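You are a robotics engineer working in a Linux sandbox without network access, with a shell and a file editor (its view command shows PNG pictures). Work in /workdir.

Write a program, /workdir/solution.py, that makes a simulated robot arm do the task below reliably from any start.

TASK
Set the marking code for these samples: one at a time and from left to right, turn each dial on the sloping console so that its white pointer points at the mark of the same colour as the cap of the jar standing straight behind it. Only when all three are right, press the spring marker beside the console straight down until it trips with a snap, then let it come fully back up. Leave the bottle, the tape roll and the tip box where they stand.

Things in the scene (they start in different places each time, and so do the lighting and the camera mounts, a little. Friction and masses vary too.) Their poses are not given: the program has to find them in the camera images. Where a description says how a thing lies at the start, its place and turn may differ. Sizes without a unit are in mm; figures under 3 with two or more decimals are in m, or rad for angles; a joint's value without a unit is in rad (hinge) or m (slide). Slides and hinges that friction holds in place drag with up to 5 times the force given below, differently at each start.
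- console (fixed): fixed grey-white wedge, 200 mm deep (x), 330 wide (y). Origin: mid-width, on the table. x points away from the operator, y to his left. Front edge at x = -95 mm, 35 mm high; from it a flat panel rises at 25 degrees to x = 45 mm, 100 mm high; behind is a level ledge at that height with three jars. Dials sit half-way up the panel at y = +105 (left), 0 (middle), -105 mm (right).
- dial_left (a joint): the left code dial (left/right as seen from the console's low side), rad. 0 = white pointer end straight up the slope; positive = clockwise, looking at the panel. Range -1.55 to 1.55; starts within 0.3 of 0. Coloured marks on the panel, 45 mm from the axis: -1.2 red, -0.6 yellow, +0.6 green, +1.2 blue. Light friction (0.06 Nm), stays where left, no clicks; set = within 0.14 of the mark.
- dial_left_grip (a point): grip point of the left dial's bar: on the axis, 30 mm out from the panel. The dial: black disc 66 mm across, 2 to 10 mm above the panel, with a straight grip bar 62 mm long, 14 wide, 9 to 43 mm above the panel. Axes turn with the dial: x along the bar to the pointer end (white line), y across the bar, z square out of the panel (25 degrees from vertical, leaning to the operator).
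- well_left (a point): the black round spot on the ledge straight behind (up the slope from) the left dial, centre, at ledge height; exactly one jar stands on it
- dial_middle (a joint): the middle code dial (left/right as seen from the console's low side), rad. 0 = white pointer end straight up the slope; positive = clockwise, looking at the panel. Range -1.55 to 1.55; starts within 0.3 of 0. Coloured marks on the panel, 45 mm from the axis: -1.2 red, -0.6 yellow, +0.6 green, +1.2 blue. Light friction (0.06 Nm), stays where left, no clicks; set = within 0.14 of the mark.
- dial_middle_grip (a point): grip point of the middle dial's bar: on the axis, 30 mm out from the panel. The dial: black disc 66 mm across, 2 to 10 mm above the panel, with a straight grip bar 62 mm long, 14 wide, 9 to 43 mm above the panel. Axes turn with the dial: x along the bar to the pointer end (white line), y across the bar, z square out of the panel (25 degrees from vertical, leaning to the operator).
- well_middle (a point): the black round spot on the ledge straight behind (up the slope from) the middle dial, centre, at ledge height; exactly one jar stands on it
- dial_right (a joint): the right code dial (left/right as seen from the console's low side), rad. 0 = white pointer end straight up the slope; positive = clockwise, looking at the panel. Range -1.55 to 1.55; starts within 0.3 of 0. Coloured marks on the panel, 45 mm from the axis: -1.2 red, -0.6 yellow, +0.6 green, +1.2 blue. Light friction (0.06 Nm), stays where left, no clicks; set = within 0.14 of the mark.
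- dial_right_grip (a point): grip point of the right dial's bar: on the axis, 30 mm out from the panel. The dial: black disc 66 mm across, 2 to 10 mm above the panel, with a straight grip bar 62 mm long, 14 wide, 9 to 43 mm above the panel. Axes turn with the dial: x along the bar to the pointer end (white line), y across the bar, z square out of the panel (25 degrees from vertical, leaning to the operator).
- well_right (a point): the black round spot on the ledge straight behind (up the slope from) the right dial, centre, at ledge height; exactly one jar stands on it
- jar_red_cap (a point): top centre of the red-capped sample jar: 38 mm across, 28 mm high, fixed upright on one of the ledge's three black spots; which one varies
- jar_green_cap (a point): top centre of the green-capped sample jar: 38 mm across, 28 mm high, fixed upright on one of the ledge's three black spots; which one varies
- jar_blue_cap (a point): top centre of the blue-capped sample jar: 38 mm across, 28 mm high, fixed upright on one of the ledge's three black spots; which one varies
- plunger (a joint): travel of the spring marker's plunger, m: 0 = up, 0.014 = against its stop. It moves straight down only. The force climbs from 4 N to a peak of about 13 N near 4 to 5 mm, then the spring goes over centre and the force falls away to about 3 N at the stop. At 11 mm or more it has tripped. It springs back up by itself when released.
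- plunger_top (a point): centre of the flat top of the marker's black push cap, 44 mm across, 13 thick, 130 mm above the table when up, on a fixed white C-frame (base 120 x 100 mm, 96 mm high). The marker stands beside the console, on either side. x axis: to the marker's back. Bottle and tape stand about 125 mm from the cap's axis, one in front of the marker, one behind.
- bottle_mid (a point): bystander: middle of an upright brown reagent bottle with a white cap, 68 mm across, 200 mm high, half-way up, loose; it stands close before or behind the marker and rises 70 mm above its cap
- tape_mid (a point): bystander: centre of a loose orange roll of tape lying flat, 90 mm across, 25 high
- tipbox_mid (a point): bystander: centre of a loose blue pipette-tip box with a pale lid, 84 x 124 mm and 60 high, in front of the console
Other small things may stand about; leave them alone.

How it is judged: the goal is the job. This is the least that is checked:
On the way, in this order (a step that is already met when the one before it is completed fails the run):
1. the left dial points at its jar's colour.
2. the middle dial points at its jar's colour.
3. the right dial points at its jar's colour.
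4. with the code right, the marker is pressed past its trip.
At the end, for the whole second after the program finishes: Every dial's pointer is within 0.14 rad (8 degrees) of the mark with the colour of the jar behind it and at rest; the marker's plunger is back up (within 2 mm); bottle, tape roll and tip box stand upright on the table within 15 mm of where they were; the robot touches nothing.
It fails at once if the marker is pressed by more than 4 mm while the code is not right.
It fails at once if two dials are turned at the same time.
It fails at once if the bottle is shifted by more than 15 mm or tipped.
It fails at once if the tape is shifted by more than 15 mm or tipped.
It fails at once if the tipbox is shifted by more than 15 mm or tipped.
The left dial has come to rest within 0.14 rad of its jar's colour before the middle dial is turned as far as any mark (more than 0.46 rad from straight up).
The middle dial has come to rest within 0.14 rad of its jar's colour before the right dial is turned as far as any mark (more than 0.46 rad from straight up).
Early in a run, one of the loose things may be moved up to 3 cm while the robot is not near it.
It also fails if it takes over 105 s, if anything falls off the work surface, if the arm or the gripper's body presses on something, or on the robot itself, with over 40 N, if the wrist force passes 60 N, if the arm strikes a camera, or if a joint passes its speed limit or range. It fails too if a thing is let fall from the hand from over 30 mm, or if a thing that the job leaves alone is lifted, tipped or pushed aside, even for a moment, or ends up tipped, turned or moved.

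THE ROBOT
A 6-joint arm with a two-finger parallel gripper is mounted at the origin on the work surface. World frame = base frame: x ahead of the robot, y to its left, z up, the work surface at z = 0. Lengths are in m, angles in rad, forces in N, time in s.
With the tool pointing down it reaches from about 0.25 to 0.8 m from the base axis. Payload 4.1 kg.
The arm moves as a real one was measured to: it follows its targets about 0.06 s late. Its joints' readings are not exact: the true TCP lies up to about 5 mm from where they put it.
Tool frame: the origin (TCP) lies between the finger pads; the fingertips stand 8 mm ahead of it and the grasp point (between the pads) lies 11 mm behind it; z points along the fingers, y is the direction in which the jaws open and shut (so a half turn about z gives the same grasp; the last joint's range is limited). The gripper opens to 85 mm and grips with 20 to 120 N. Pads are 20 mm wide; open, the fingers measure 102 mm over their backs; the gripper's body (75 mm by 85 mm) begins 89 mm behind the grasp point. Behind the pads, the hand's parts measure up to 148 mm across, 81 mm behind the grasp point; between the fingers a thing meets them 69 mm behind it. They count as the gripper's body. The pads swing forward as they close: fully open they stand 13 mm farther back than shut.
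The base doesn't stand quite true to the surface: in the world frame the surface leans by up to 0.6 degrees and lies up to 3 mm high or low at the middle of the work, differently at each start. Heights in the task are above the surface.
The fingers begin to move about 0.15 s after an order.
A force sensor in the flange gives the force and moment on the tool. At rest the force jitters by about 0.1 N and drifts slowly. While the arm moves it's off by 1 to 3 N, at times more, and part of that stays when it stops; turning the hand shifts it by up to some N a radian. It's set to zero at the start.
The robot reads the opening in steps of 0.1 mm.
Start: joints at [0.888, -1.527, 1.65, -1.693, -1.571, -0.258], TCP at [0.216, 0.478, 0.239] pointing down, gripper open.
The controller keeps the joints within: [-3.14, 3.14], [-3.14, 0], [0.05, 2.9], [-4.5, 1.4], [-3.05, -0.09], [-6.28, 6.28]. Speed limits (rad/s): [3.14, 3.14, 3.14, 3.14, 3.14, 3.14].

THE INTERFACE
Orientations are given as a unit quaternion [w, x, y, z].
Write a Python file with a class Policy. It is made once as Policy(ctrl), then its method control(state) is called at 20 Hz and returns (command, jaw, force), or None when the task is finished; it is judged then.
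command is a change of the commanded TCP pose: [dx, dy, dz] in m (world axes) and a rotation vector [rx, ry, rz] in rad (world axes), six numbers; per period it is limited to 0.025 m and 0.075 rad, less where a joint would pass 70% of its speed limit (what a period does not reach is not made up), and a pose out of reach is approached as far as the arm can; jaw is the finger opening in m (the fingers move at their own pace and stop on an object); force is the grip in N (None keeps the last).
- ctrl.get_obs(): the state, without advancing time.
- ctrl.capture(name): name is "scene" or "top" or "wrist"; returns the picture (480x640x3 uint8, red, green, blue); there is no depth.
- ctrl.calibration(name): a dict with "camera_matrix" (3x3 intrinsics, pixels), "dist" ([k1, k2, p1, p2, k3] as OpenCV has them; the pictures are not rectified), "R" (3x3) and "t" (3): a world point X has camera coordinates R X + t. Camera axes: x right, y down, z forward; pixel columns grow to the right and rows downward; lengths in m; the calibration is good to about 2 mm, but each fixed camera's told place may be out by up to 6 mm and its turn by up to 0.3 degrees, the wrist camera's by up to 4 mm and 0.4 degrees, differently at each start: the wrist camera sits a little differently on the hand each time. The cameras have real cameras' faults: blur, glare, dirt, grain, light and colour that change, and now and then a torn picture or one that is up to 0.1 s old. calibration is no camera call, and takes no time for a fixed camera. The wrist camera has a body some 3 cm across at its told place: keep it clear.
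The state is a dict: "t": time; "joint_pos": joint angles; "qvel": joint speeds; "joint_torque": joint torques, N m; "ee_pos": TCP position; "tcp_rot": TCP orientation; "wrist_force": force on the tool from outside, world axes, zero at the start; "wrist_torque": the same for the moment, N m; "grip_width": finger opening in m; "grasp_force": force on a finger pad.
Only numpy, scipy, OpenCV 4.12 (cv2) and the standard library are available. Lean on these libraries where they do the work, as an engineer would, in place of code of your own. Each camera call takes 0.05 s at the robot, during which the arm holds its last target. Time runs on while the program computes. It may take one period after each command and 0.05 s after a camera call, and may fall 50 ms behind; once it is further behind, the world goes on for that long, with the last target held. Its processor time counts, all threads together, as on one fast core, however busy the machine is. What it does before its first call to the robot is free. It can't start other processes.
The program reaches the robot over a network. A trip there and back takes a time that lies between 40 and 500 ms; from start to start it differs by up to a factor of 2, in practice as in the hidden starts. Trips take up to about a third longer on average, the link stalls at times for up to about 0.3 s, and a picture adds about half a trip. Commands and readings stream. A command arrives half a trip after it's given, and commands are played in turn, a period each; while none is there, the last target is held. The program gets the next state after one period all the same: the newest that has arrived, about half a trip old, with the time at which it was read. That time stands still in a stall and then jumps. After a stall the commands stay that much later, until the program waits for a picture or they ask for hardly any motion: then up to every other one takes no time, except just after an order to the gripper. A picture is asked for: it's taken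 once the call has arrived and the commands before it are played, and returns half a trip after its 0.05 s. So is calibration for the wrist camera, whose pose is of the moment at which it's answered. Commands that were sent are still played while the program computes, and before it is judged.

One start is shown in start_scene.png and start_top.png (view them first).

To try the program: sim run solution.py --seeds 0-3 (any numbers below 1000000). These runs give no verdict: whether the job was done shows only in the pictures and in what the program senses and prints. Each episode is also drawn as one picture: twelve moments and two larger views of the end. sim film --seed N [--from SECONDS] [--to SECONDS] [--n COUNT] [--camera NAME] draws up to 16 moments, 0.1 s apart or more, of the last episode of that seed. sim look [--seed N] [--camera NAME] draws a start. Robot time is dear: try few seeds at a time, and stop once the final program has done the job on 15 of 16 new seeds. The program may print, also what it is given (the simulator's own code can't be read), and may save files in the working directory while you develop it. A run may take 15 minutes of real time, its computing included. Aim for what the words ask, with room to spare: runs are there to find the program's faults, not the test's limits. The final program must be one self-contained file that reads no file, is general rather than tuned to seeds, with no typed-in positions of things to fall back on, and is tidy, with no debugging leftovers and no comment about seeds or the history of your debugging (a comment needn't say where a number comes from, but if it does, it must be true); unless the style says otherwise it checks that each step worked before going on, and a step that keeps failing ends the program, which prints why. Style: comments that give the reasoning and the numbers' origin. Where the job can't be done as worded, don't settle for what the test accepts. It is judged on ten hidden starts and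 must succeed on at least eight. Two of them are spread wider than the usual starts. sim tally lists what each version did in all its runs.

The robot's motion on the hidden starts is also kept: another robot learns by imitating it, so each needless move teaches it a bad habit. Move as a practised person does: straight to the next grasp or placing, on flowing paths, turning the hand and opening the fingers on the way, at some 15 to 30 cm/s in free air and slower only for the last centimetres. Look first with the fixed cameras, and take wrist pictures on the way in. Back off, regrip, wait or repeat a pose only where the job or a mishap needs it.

View /workdir/start_scene.png

View /workdir/start_top.png

```bash
cd /workdir; ls -la; sim --help; sim run --help; sim look --help; sim film --help; nproc; python3 -c "import numpy, scipy, cv2; print(numpy.__version__, scipy.__version__, cv2.__version__)"
```

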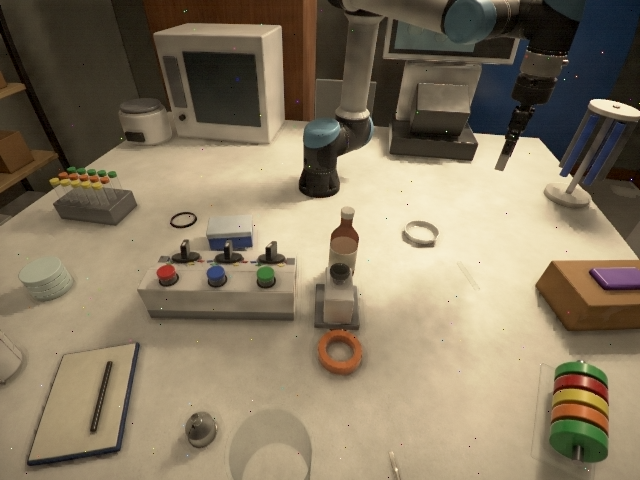

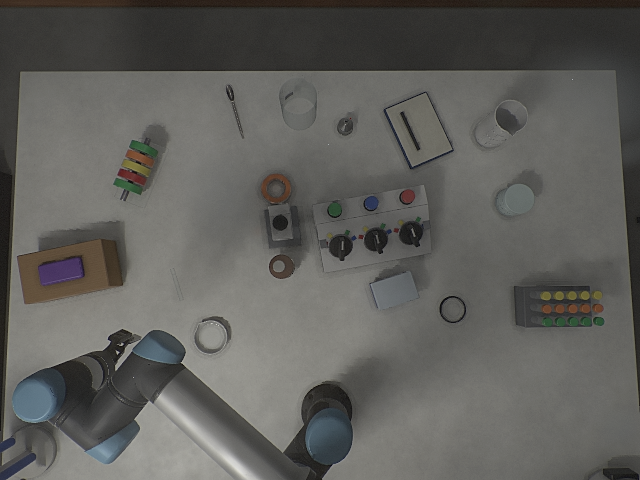

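```text
total 776
drwxr-xr-x  3 agent agent   4096 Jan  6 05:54 .
drwxr-xr-x 23 root  root    4096 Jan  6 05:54 ..
drwxr-xr-x  2 agent agent   4096 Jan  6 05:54 pics
-rw-r--r--  1 agent agent 392945 Jan  1  1970 start_scene.png
-rw-r--r--  1 agent agent 386337 Jan  1  1970 start_top.png
usage: sim [-h] {run,look,film,tally} ...

positional arguments:
  {run,look,film,tally}

options:
  -h, --help            show this help message and exit
usage: sim run [-h] [--seeds SEEDS] [--film] program

positional arguments:
  program

options:
  -h, --help     show this help message and exit
  --seeds SEEDS
  --film
usage: sim look [-h] [--seed SEED] [--camera CAMERA]

options:
  -h, --help       show this help message and exit
  --seed SEED
  --camera CAMERA
usage: sim film [-h] [--seed SEED] [--from START] [--to STOP] [--n N]
                [--camera CAMERA]

options:
  -h, --help       show this help message and exit
  --seed SEED
  --from START
  --to STOP
  --n N
  --camera CAMERA
4
2.3.5 1.16.1 4.12.0
```

```bash
cd /workdir; mkdir -p data; cat > probe.py <<'E'
import numpy as np, cv2, pickle, time, os
class Policy:
    def __init__(s, ctrl):
        s.c=ctrl; s.n=0
        d={}
        print(ctrl.get_obs())
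        for n in ("top","scene","wrist"):
            d[n]=ctrl.capture(n); print(n, ctrl.get_obs()['t']); d[n+"_cal"]=ctrl.calibration(n); print(d[n+"_cal"], ctrl.get_obs()['t'])
        d['obs']=ctrl.get_obs()
        k=len(os.listdir('/workdir/data'))
        pickle.dump(d,open('/workdir/data/p%d_%d.pkl'%(k,int(d['top'].sum())%10000),'wb'))
    def control(s, st):
        s.n+=1
        print(st['t'])
        if s.n>4: return None
        return np.zeros(6),0.085,None
E
sim run probe.py --seeds 0; ls data pics; for s in 1 2 3; do sim look --seed $s --camera top; done
```

```text
seed 0: ran (2.67 s)
  peaks (forces smoothed over 0.04 s; joint_speed as a share of its limit): {'wrist_N': 0.02, 'joint_speed': 0.0}
  printed:
    {'t': 0.0, 'joint_pos': array([ 0.887892, -1.527108,  1.649628, -1.6932  , -1.5708  , -0.258132]), 'qvel': array([ 4.25460250e-04, -3.72394042e-04, -8.14745492e-04, -3.53517965e-04,
           -7.36938369e-04,  1.58143434e-05]), 'joint_torque': array([-2.49483984e-02, -2.50949321e+01, -2.29707533e+01, -2.52566228e+00,
           -6.45359223e-03,  1.35777957e-03]), 'ee_pos': array([0.21636411, 0.47831791, 0.23914907]), 'tcp_rot': array([ 1.97596455e-05,  8.40271785e-01,  5.42165402e-01, -5.47349095e-05]), 'wrist_force': array([0., 0., 0.]), 'wrist_torque': array([-4.17821683e-05, -5.87888456e-04,  3.55619841e-04]), 'grasp_force': 0.0, 'grip_width': 0.085455}
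    top 0.2083
    {'camera_matrix': array([[412.18,   0.  , 319.5 ],
           [  0.  , 412.18, 239.5 ],
           [  0.  ,   0.  ,   1.  ]]), 'dist': array([-0.,  0.,  0.,  0.,  0.]), 'R': array([[-0.00734781, -0.99996695, -0.00348054],
           [-0.99595693,  0.00762989, -0.08950743],
           [ 0.08953102,  0.00280878, -0.99598007]]), 't': array([0.01962796, 0.49879028, 1.1996479 ])} 0.2083
    scene 0.5417
    {'camera_matrix': array([[325.38,   0.  , 300.79],
           [  0.  , 324.04, 246.64],
           [  0.  ,   0.  ,   1.  ]]), 'dist': array([ 0.023, -0.038,  0.   ,  0.   ,  0.   ]), 'R': array([[-0.19830813,  0.98006099,  0.01242312],
           [ 0.68662582,  0.14795632, -0.71179626],
           [-0.69944183, -0.13262495, -0.70227612]]), 't': array([ 0.06431874, -0.26449075,  1.16404986])} 0.5417
    wrist 0.8167
    {'camera_matrix': array([[489.59,   0.  , 316.41],
           [  0.  , 489.59, 217.19],
           [  0.  ,   0.  ,   1.  ]]), 'dist': array([0., 0., 0., 0., 0.]), 'R': array([[ 9.11413716e-01, -4.11491088e-01, -3.51040208e-04],
           [-3.96344723e-01, -8.78094640e-01,  2.68068396e-01],
           [-1.10616003e-01, -2.44182080e-01, -9.63399819e-01]]), 't': array([-0.02177453,  0.47184563,  0.566774  ])} 1.0083
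    1.0083
    1.0583
    1.0917
    1.1417
    1.1833
seed 0 drawn, picture: /workdir/pics/film_1_0.png
1 run
data:
p0_342.pkl

pics:
film_1_0.png
picture: /workdir/pics/look_1.png
picture: /workdir/pics/look_2.png
picture: /workdir/pics/look_3.png
```

```bash
cd /workdir; python3 -c "
import pickle,cv2,numpy as np
d=pickle.load(open('data/p0_342.pkl','rb'))
cv2.imwrite('a.png',np.vstack([np.hstack([d['top'],d['scene']]),np.hstack([d['wrist'],d['wrist']*0])])[...,::-1])
print(cv2.imread('pics/look_1.png').shape)
for s in range(4,16): pass
"; for s in 4 5 6 7 8 9 10 11 12; do sim look --seed $s --camera top >/dev/null; done; python3 -c "
import cv2,numpy as np
I=[cv2.imread('pics/look_%d.png'%s) for s in range(1,13)]
cv2.imwrite('b.png',np.vstack([np.hstack(I[i:i+3]) for i in range(0,12,3)]))"
```

View /workdir/a.png

View /workdir/b.png

View /workdir/pics/film_1_0.png

```text
(480, 640, 3)
```

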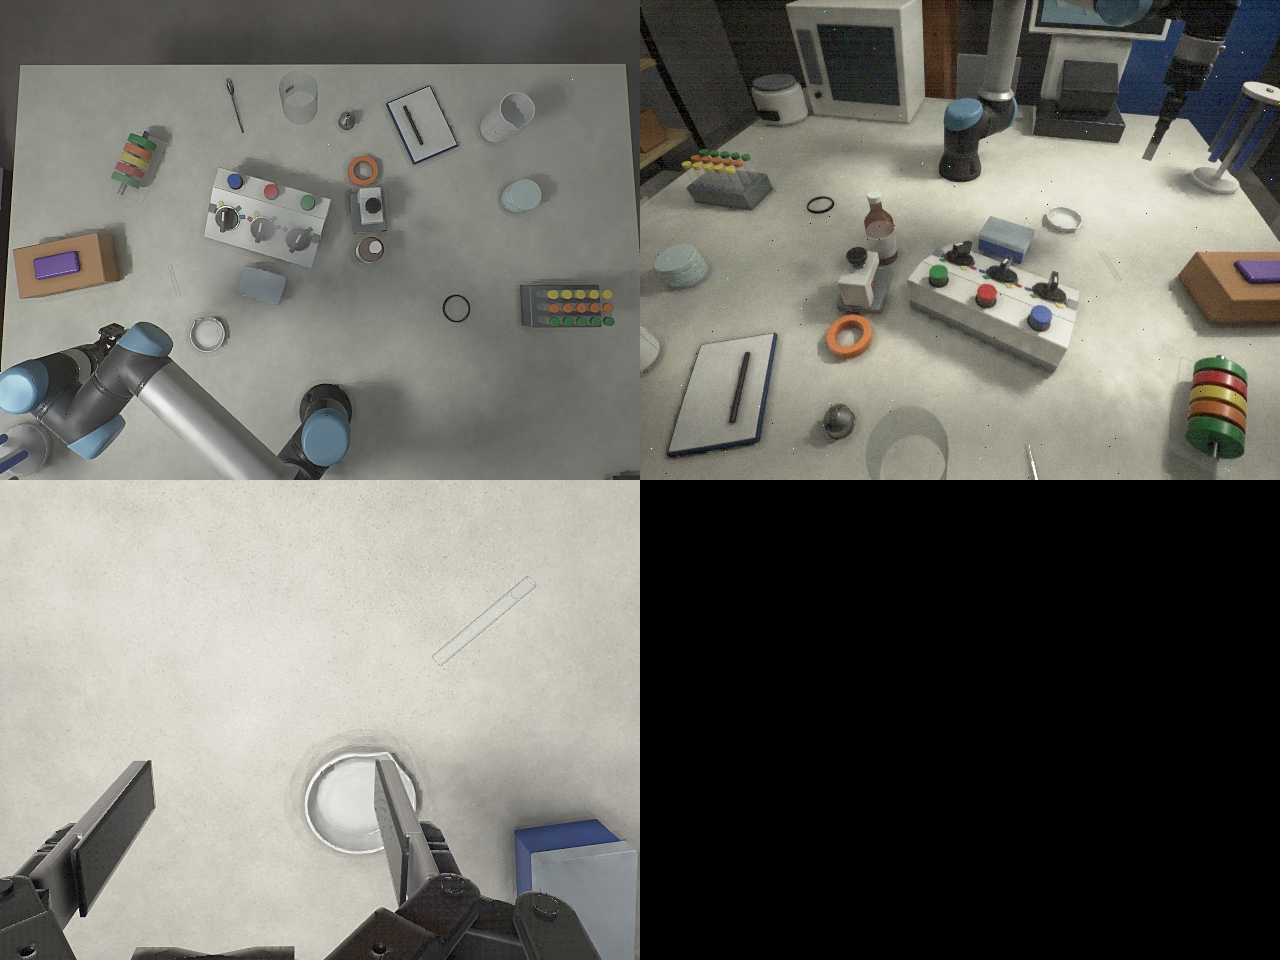

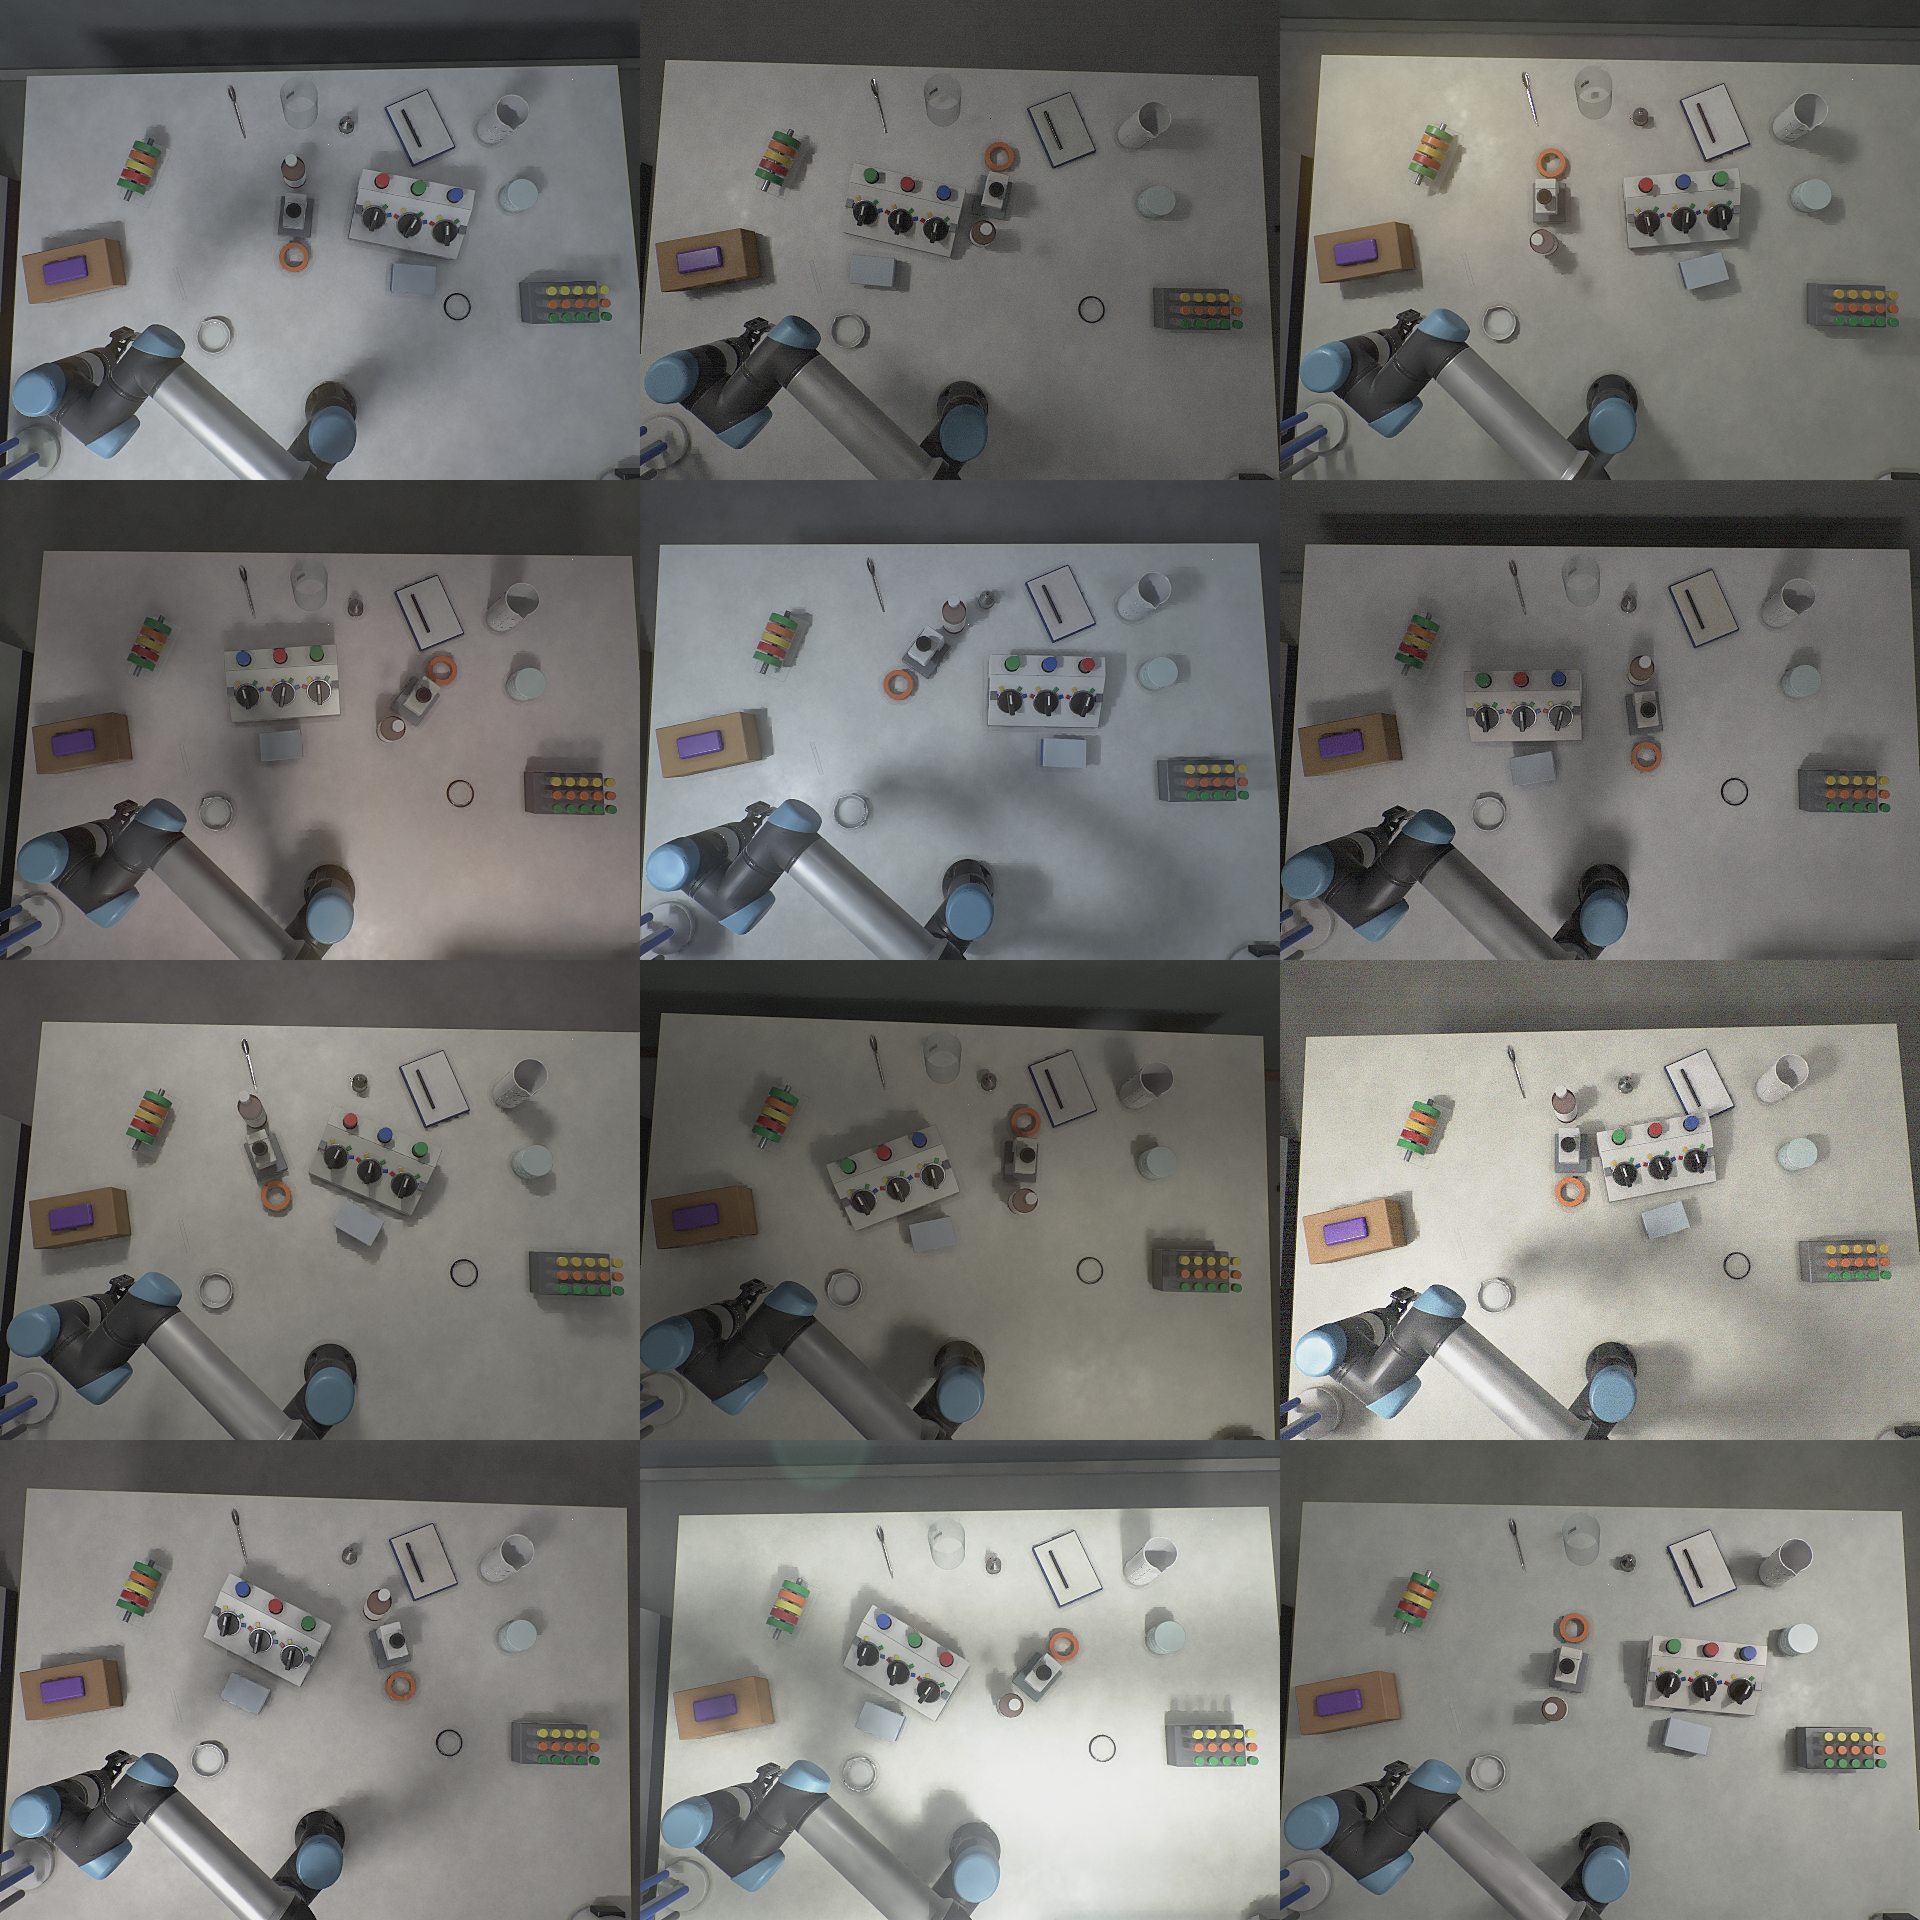

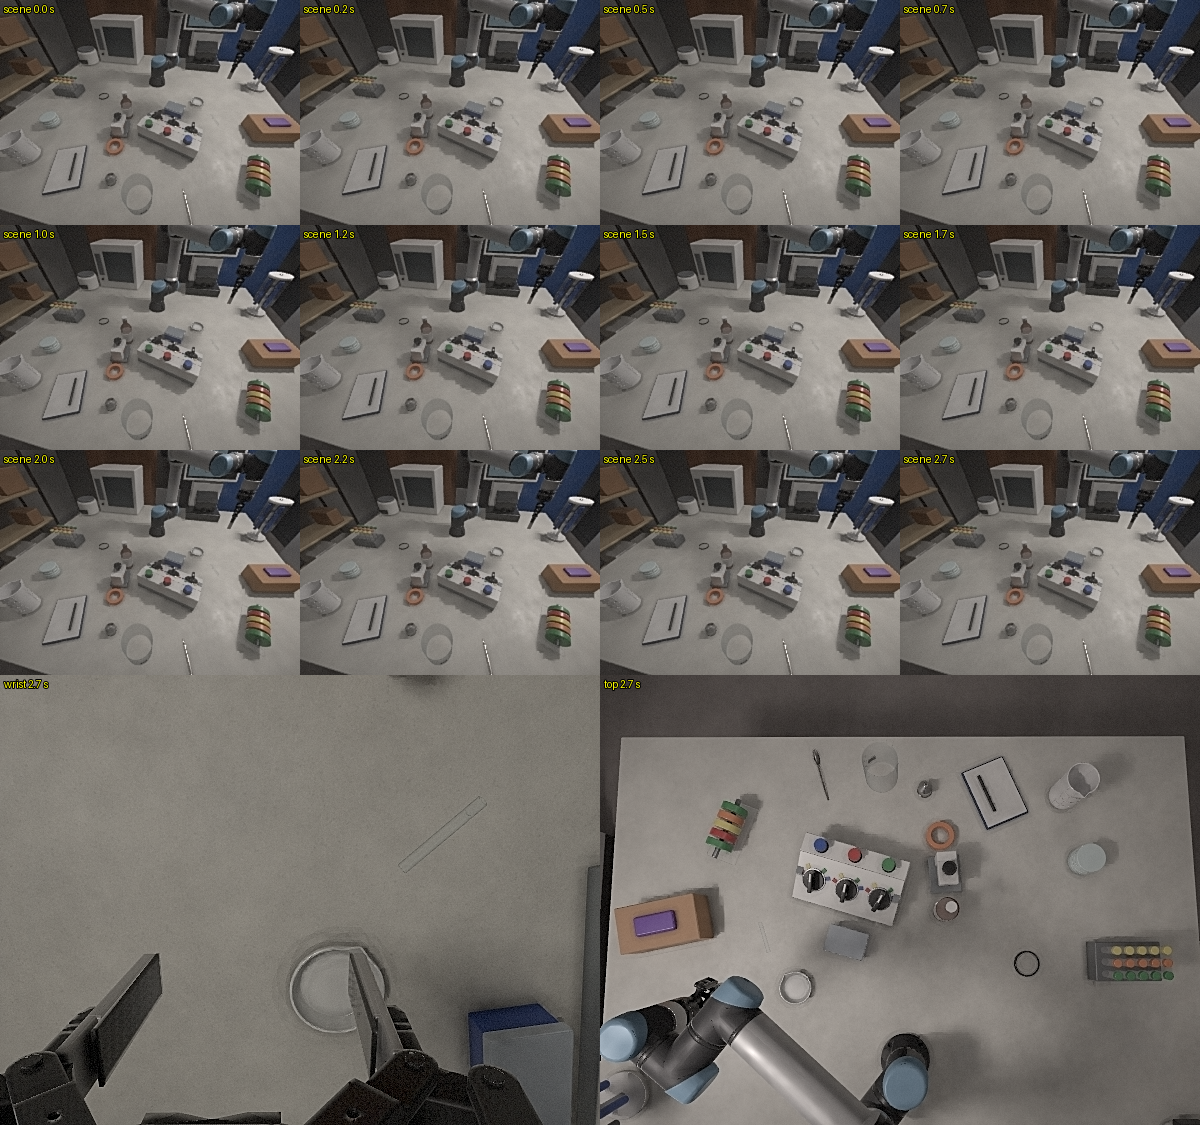

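```bash
cd /workdir; rm data/*; cat > probe.py <<'E'
import numpy as np, pickle, os
class Policy:
    def __init__(s, ctrl):
        d={}
        for n in ("top","scene","wrist"):
            d[n]=ctrl.capture(n); d[n+"_cal"]=ctrl.calibration(n)
        d['obs']=ctrl.get_obs()
        name='p%d.pkl'%(int(d['top'].sum())%100000)
        print(name, d['obs']['t'])
        pickle.dump(d,open('/workdir/data/'+name,'wb'))
    def control(s, st):
        return None
E
sim run probe.py --seeds 0-9 | grep -E "^seed.*ran|pkl"
python3 -c "
import pickle,glob,numpy as np,cv2
from scipy.spatial.transform import Rotation as Ro
np.set_printoptions(precision=4,suppress=True,linewidth=200)
T=[];S=[];W=[]
for f in sorted(glob.glob('data/p*.pkl')):
    d=pickle.load(open(f,'rb')); o=d['obs']; Rt=Ro.from_quat(o['tcp_rot'],scalar_first=True).as_matrix()
    c=d['wrist_cal']; C=-c['R'].T@c['t']
    print(f,Rt.T@(C-o['ee_pos']),Ro.from_matrix(Rt.T@c['R'].T).as_euler('xyz',degrees=True),c['camera_matrix'][[0,0,1],[0,2,2]],c['dist'],o['grip_width'],o['ee_pos'])
    for n in('top','scene'): c=d[n+'_cal'];print('    ',n,-c['R'].T@c['t'],c['camera_matrix'][[0,0,1],[0,2,2]],c['dist'])
    T.append(cv2.resize(d['top'][80:320,180:500],None,fx=2,fy=2,interpolation=cv2.INTER_CUBIC));S.append(cv2.resize(d['scene'][150:390,120:440],None,fx=2,fy=2,interpolation=cv2.INTER_CUBIC));W.append(d['wrist'])
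for n,I in(('a',T),('b',S),('c',W)): cv2.imwrite(n+'.png',np.vstack([np.hstack(I[i:i+3]) for i in range(0,9,3)])[...,::-1])
"
```

View /workdir/a.png

View /workdir/b.png

View /workdir/c.png

```text
seed 0: ran (2.38 s)
    p50342.pkl 1.0083
seed 1: ran (2.23 s)
    p73544.pkl 0.85
seed 2: ran (2.71 s)
    p47543.pkl 1.25
seed 3: ran (2.18 s)
    p19977.pkl 0.825
seed 4: ran (2.28 s)
    p27672.pkl 0.9
seed 5: ran (2.62 s)
    p76975.pkl 1.225
seed 6: ran (2.18 s)
    p75561.pkl 0.8083
seed 7: ran (2.53 s)
    p7923.pkl 1.1333
seed 8: ran (2.72 s)
    p27257.pkl 1.3
seed 9: ran (2.68 s)
    p85716.pkl 1.2667
data/p19977.pkl [ 0.0815  0.0215 -0.1804] [-15.5447  -0.0198  89.9588] [489.59 316.41 217.19] [0. 0. 0. 0. 0.] 0.085455 [0.2164 0.4783 0.2392]
     top [0.3837 0.0264 1.2609] [412.18 319.5  239.5 ] [-0.  0.  0.  0.  0.]
     scene [1.0209 0.1229 0.6156] [325.38 300.79 246.64] [ 0.023 -0.038  0.     0.     0.   ]
data/p27257.pkl [ 0.0815  0.0215 -0.1804] [-15.5455  -0.0193  89.9602] [489.59 316.41 217.19] [0. 0. 0. 0. 0.] 0.085455 [0.2164 0.4783 0.2392]
     top [0.4081 0.0394 1.2539] [412.18 319.5  239.5 ] [-0.  0.  0.  0.  0.]
     scene [1.0438 0.1337 0.5836] [325.38 300.79 246.64] [ 0.023 -0.038  0.     0.     0.   ]
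data/p27672.pkl [ 0.0815  0.0215 -0.1804] [-15.5439  -0.0175  89.9588] [489.59 316.41 217.19] [0. 0. 0. 0. 0.] 0.085455 [0.2164 0.4783 0.2392]
     top [0.3803 0.0191 1.265 ] [412.18 319.5  239.5 ] [-0.  0.  0.  0.  0.]
     scene [1.0281 0.1509 0.6115] [325.38 300.79 246.64] [ 0.023 -0.038  0.     0.     0.   ]
data/p47543.pkl [ 0.0815  0.0215 -0.1804] [-15.5427  -0.0193  89.9581] [489.59 316.41 217.19] [0. 0. 0. 0. 0.] 0.085455 [0.2164 0.4783 0.2391]
     top [0.381  0.0381 1.2626] [412.18 319.5  239.5 ] [-0.  0.  0.  0.  0.]
     scene [1.0267 0.1359 0.6121] [325.38 300.79 246.64] [ 0.023 -0.038  0.     0.     0.   ]
data/p50342.pkl [ 0.0815  0.0215 -0.1804] [-15.5442  -0.019   89.9602] [489.59 316.41 217.19] [0. 0. 0. 0. 0.] 0.085455 [0.2164 0.4783 0.2392]
     top [0.3895 0.0125 1.2395] [412.18 319.5  239.5 ] [-0.  0.  0.  0.  0.]
     scene [1.0085 0.1305 0.6284] [325.38 300.79 246.64] [ 0.023 -0.038  0.     0.     0.   ]
data/p73544.pkl [ 0.0815  0.0215 -0.1804] [-15.5447  -0.0198  89.9581] [489.59 316.41 217.19] [0. 0. 0. 0. 0.] 0.085455 [0.2164 0.4783 0.2392]
     top [0.3822 0.0306 1.2587] [412.18 319.5  239.5 ] [-0.  0.  0.  0.  0.]
     scene [1.0161 0.1129 0.5823] [325.38 300.79 246.64] [ 0.023 -0.038  0.     0.     0.   ]
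data/p75561.pkl [ 0.0815  0.0215 -0.1804] [-15.5427  -0.0193  89.9602] [489.59 316.41 217.19] [0. 0. 0. 0. 0.] 0.085455 [0.2164 0.4783 0.2392]
     top [0.4178 0.0136 1.2543] [412.18 319.5  239.5 ] [-0.  0.  0.  0.  0.]
     scene [1.0145 0.1271 0.6166] [325.38 300.79 246.64] [ 0.023 -0.038  0.     0.     0.   ]
data/p76975.pkl [ 0.0815  0.0215 -0.1804] [-15.5429  -0.0186  89.9595] [489.59 316.41 217.19] [0. 0. 0. 0. 0.] 0.085455 [0.2164 0.4783 0.2392]
     top [0.382  0.031  1.2483] [412.18 319.5  239.5 ] [-0.  0.  0.  0.  0.]
     scene [1.0149 0.1165 0.6109] [325.38 300.79 246.64] [ 0.023 -0.038  0.     0.     0.   ]
data/p7923.pkl [ 0.0815  0.0215 -0.1804] [-15.5429  -0.0186  89.9622] [489.59 316.41 217.19] [0. 0. 0. 0. 0.] 0.085455 [0.2164 0.4783 0.2392]
     top [0.3628 0.0104 1.2427] [412.18 319.5  239.5 ] [-0.  0.  0.  0.  0.]
     scene [0.9999 0.112  0.5908] [325.38 300.79 246.64] [ 0.023 -0.038  0.     0.     0.   ]
data/p85716.pkl [ 0.0815  0.0215 -0.1804] [-15.544   -0.0196  89.9581] [489.59 316.41 217.19] [0. 0. 0. 0. 0.] 0.085455 [0.2164 0.4783 0.2392]
     top [0.3906 0.0337 1.2626] [412.18 319.5  239.5 ] [-0.  0.  0.  0.  0.]
     scene [1.02   0.1431 0.5932] [325.38 300.79 246.64] [ 0.023 -0.038  0.     0.     0.   ]
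```

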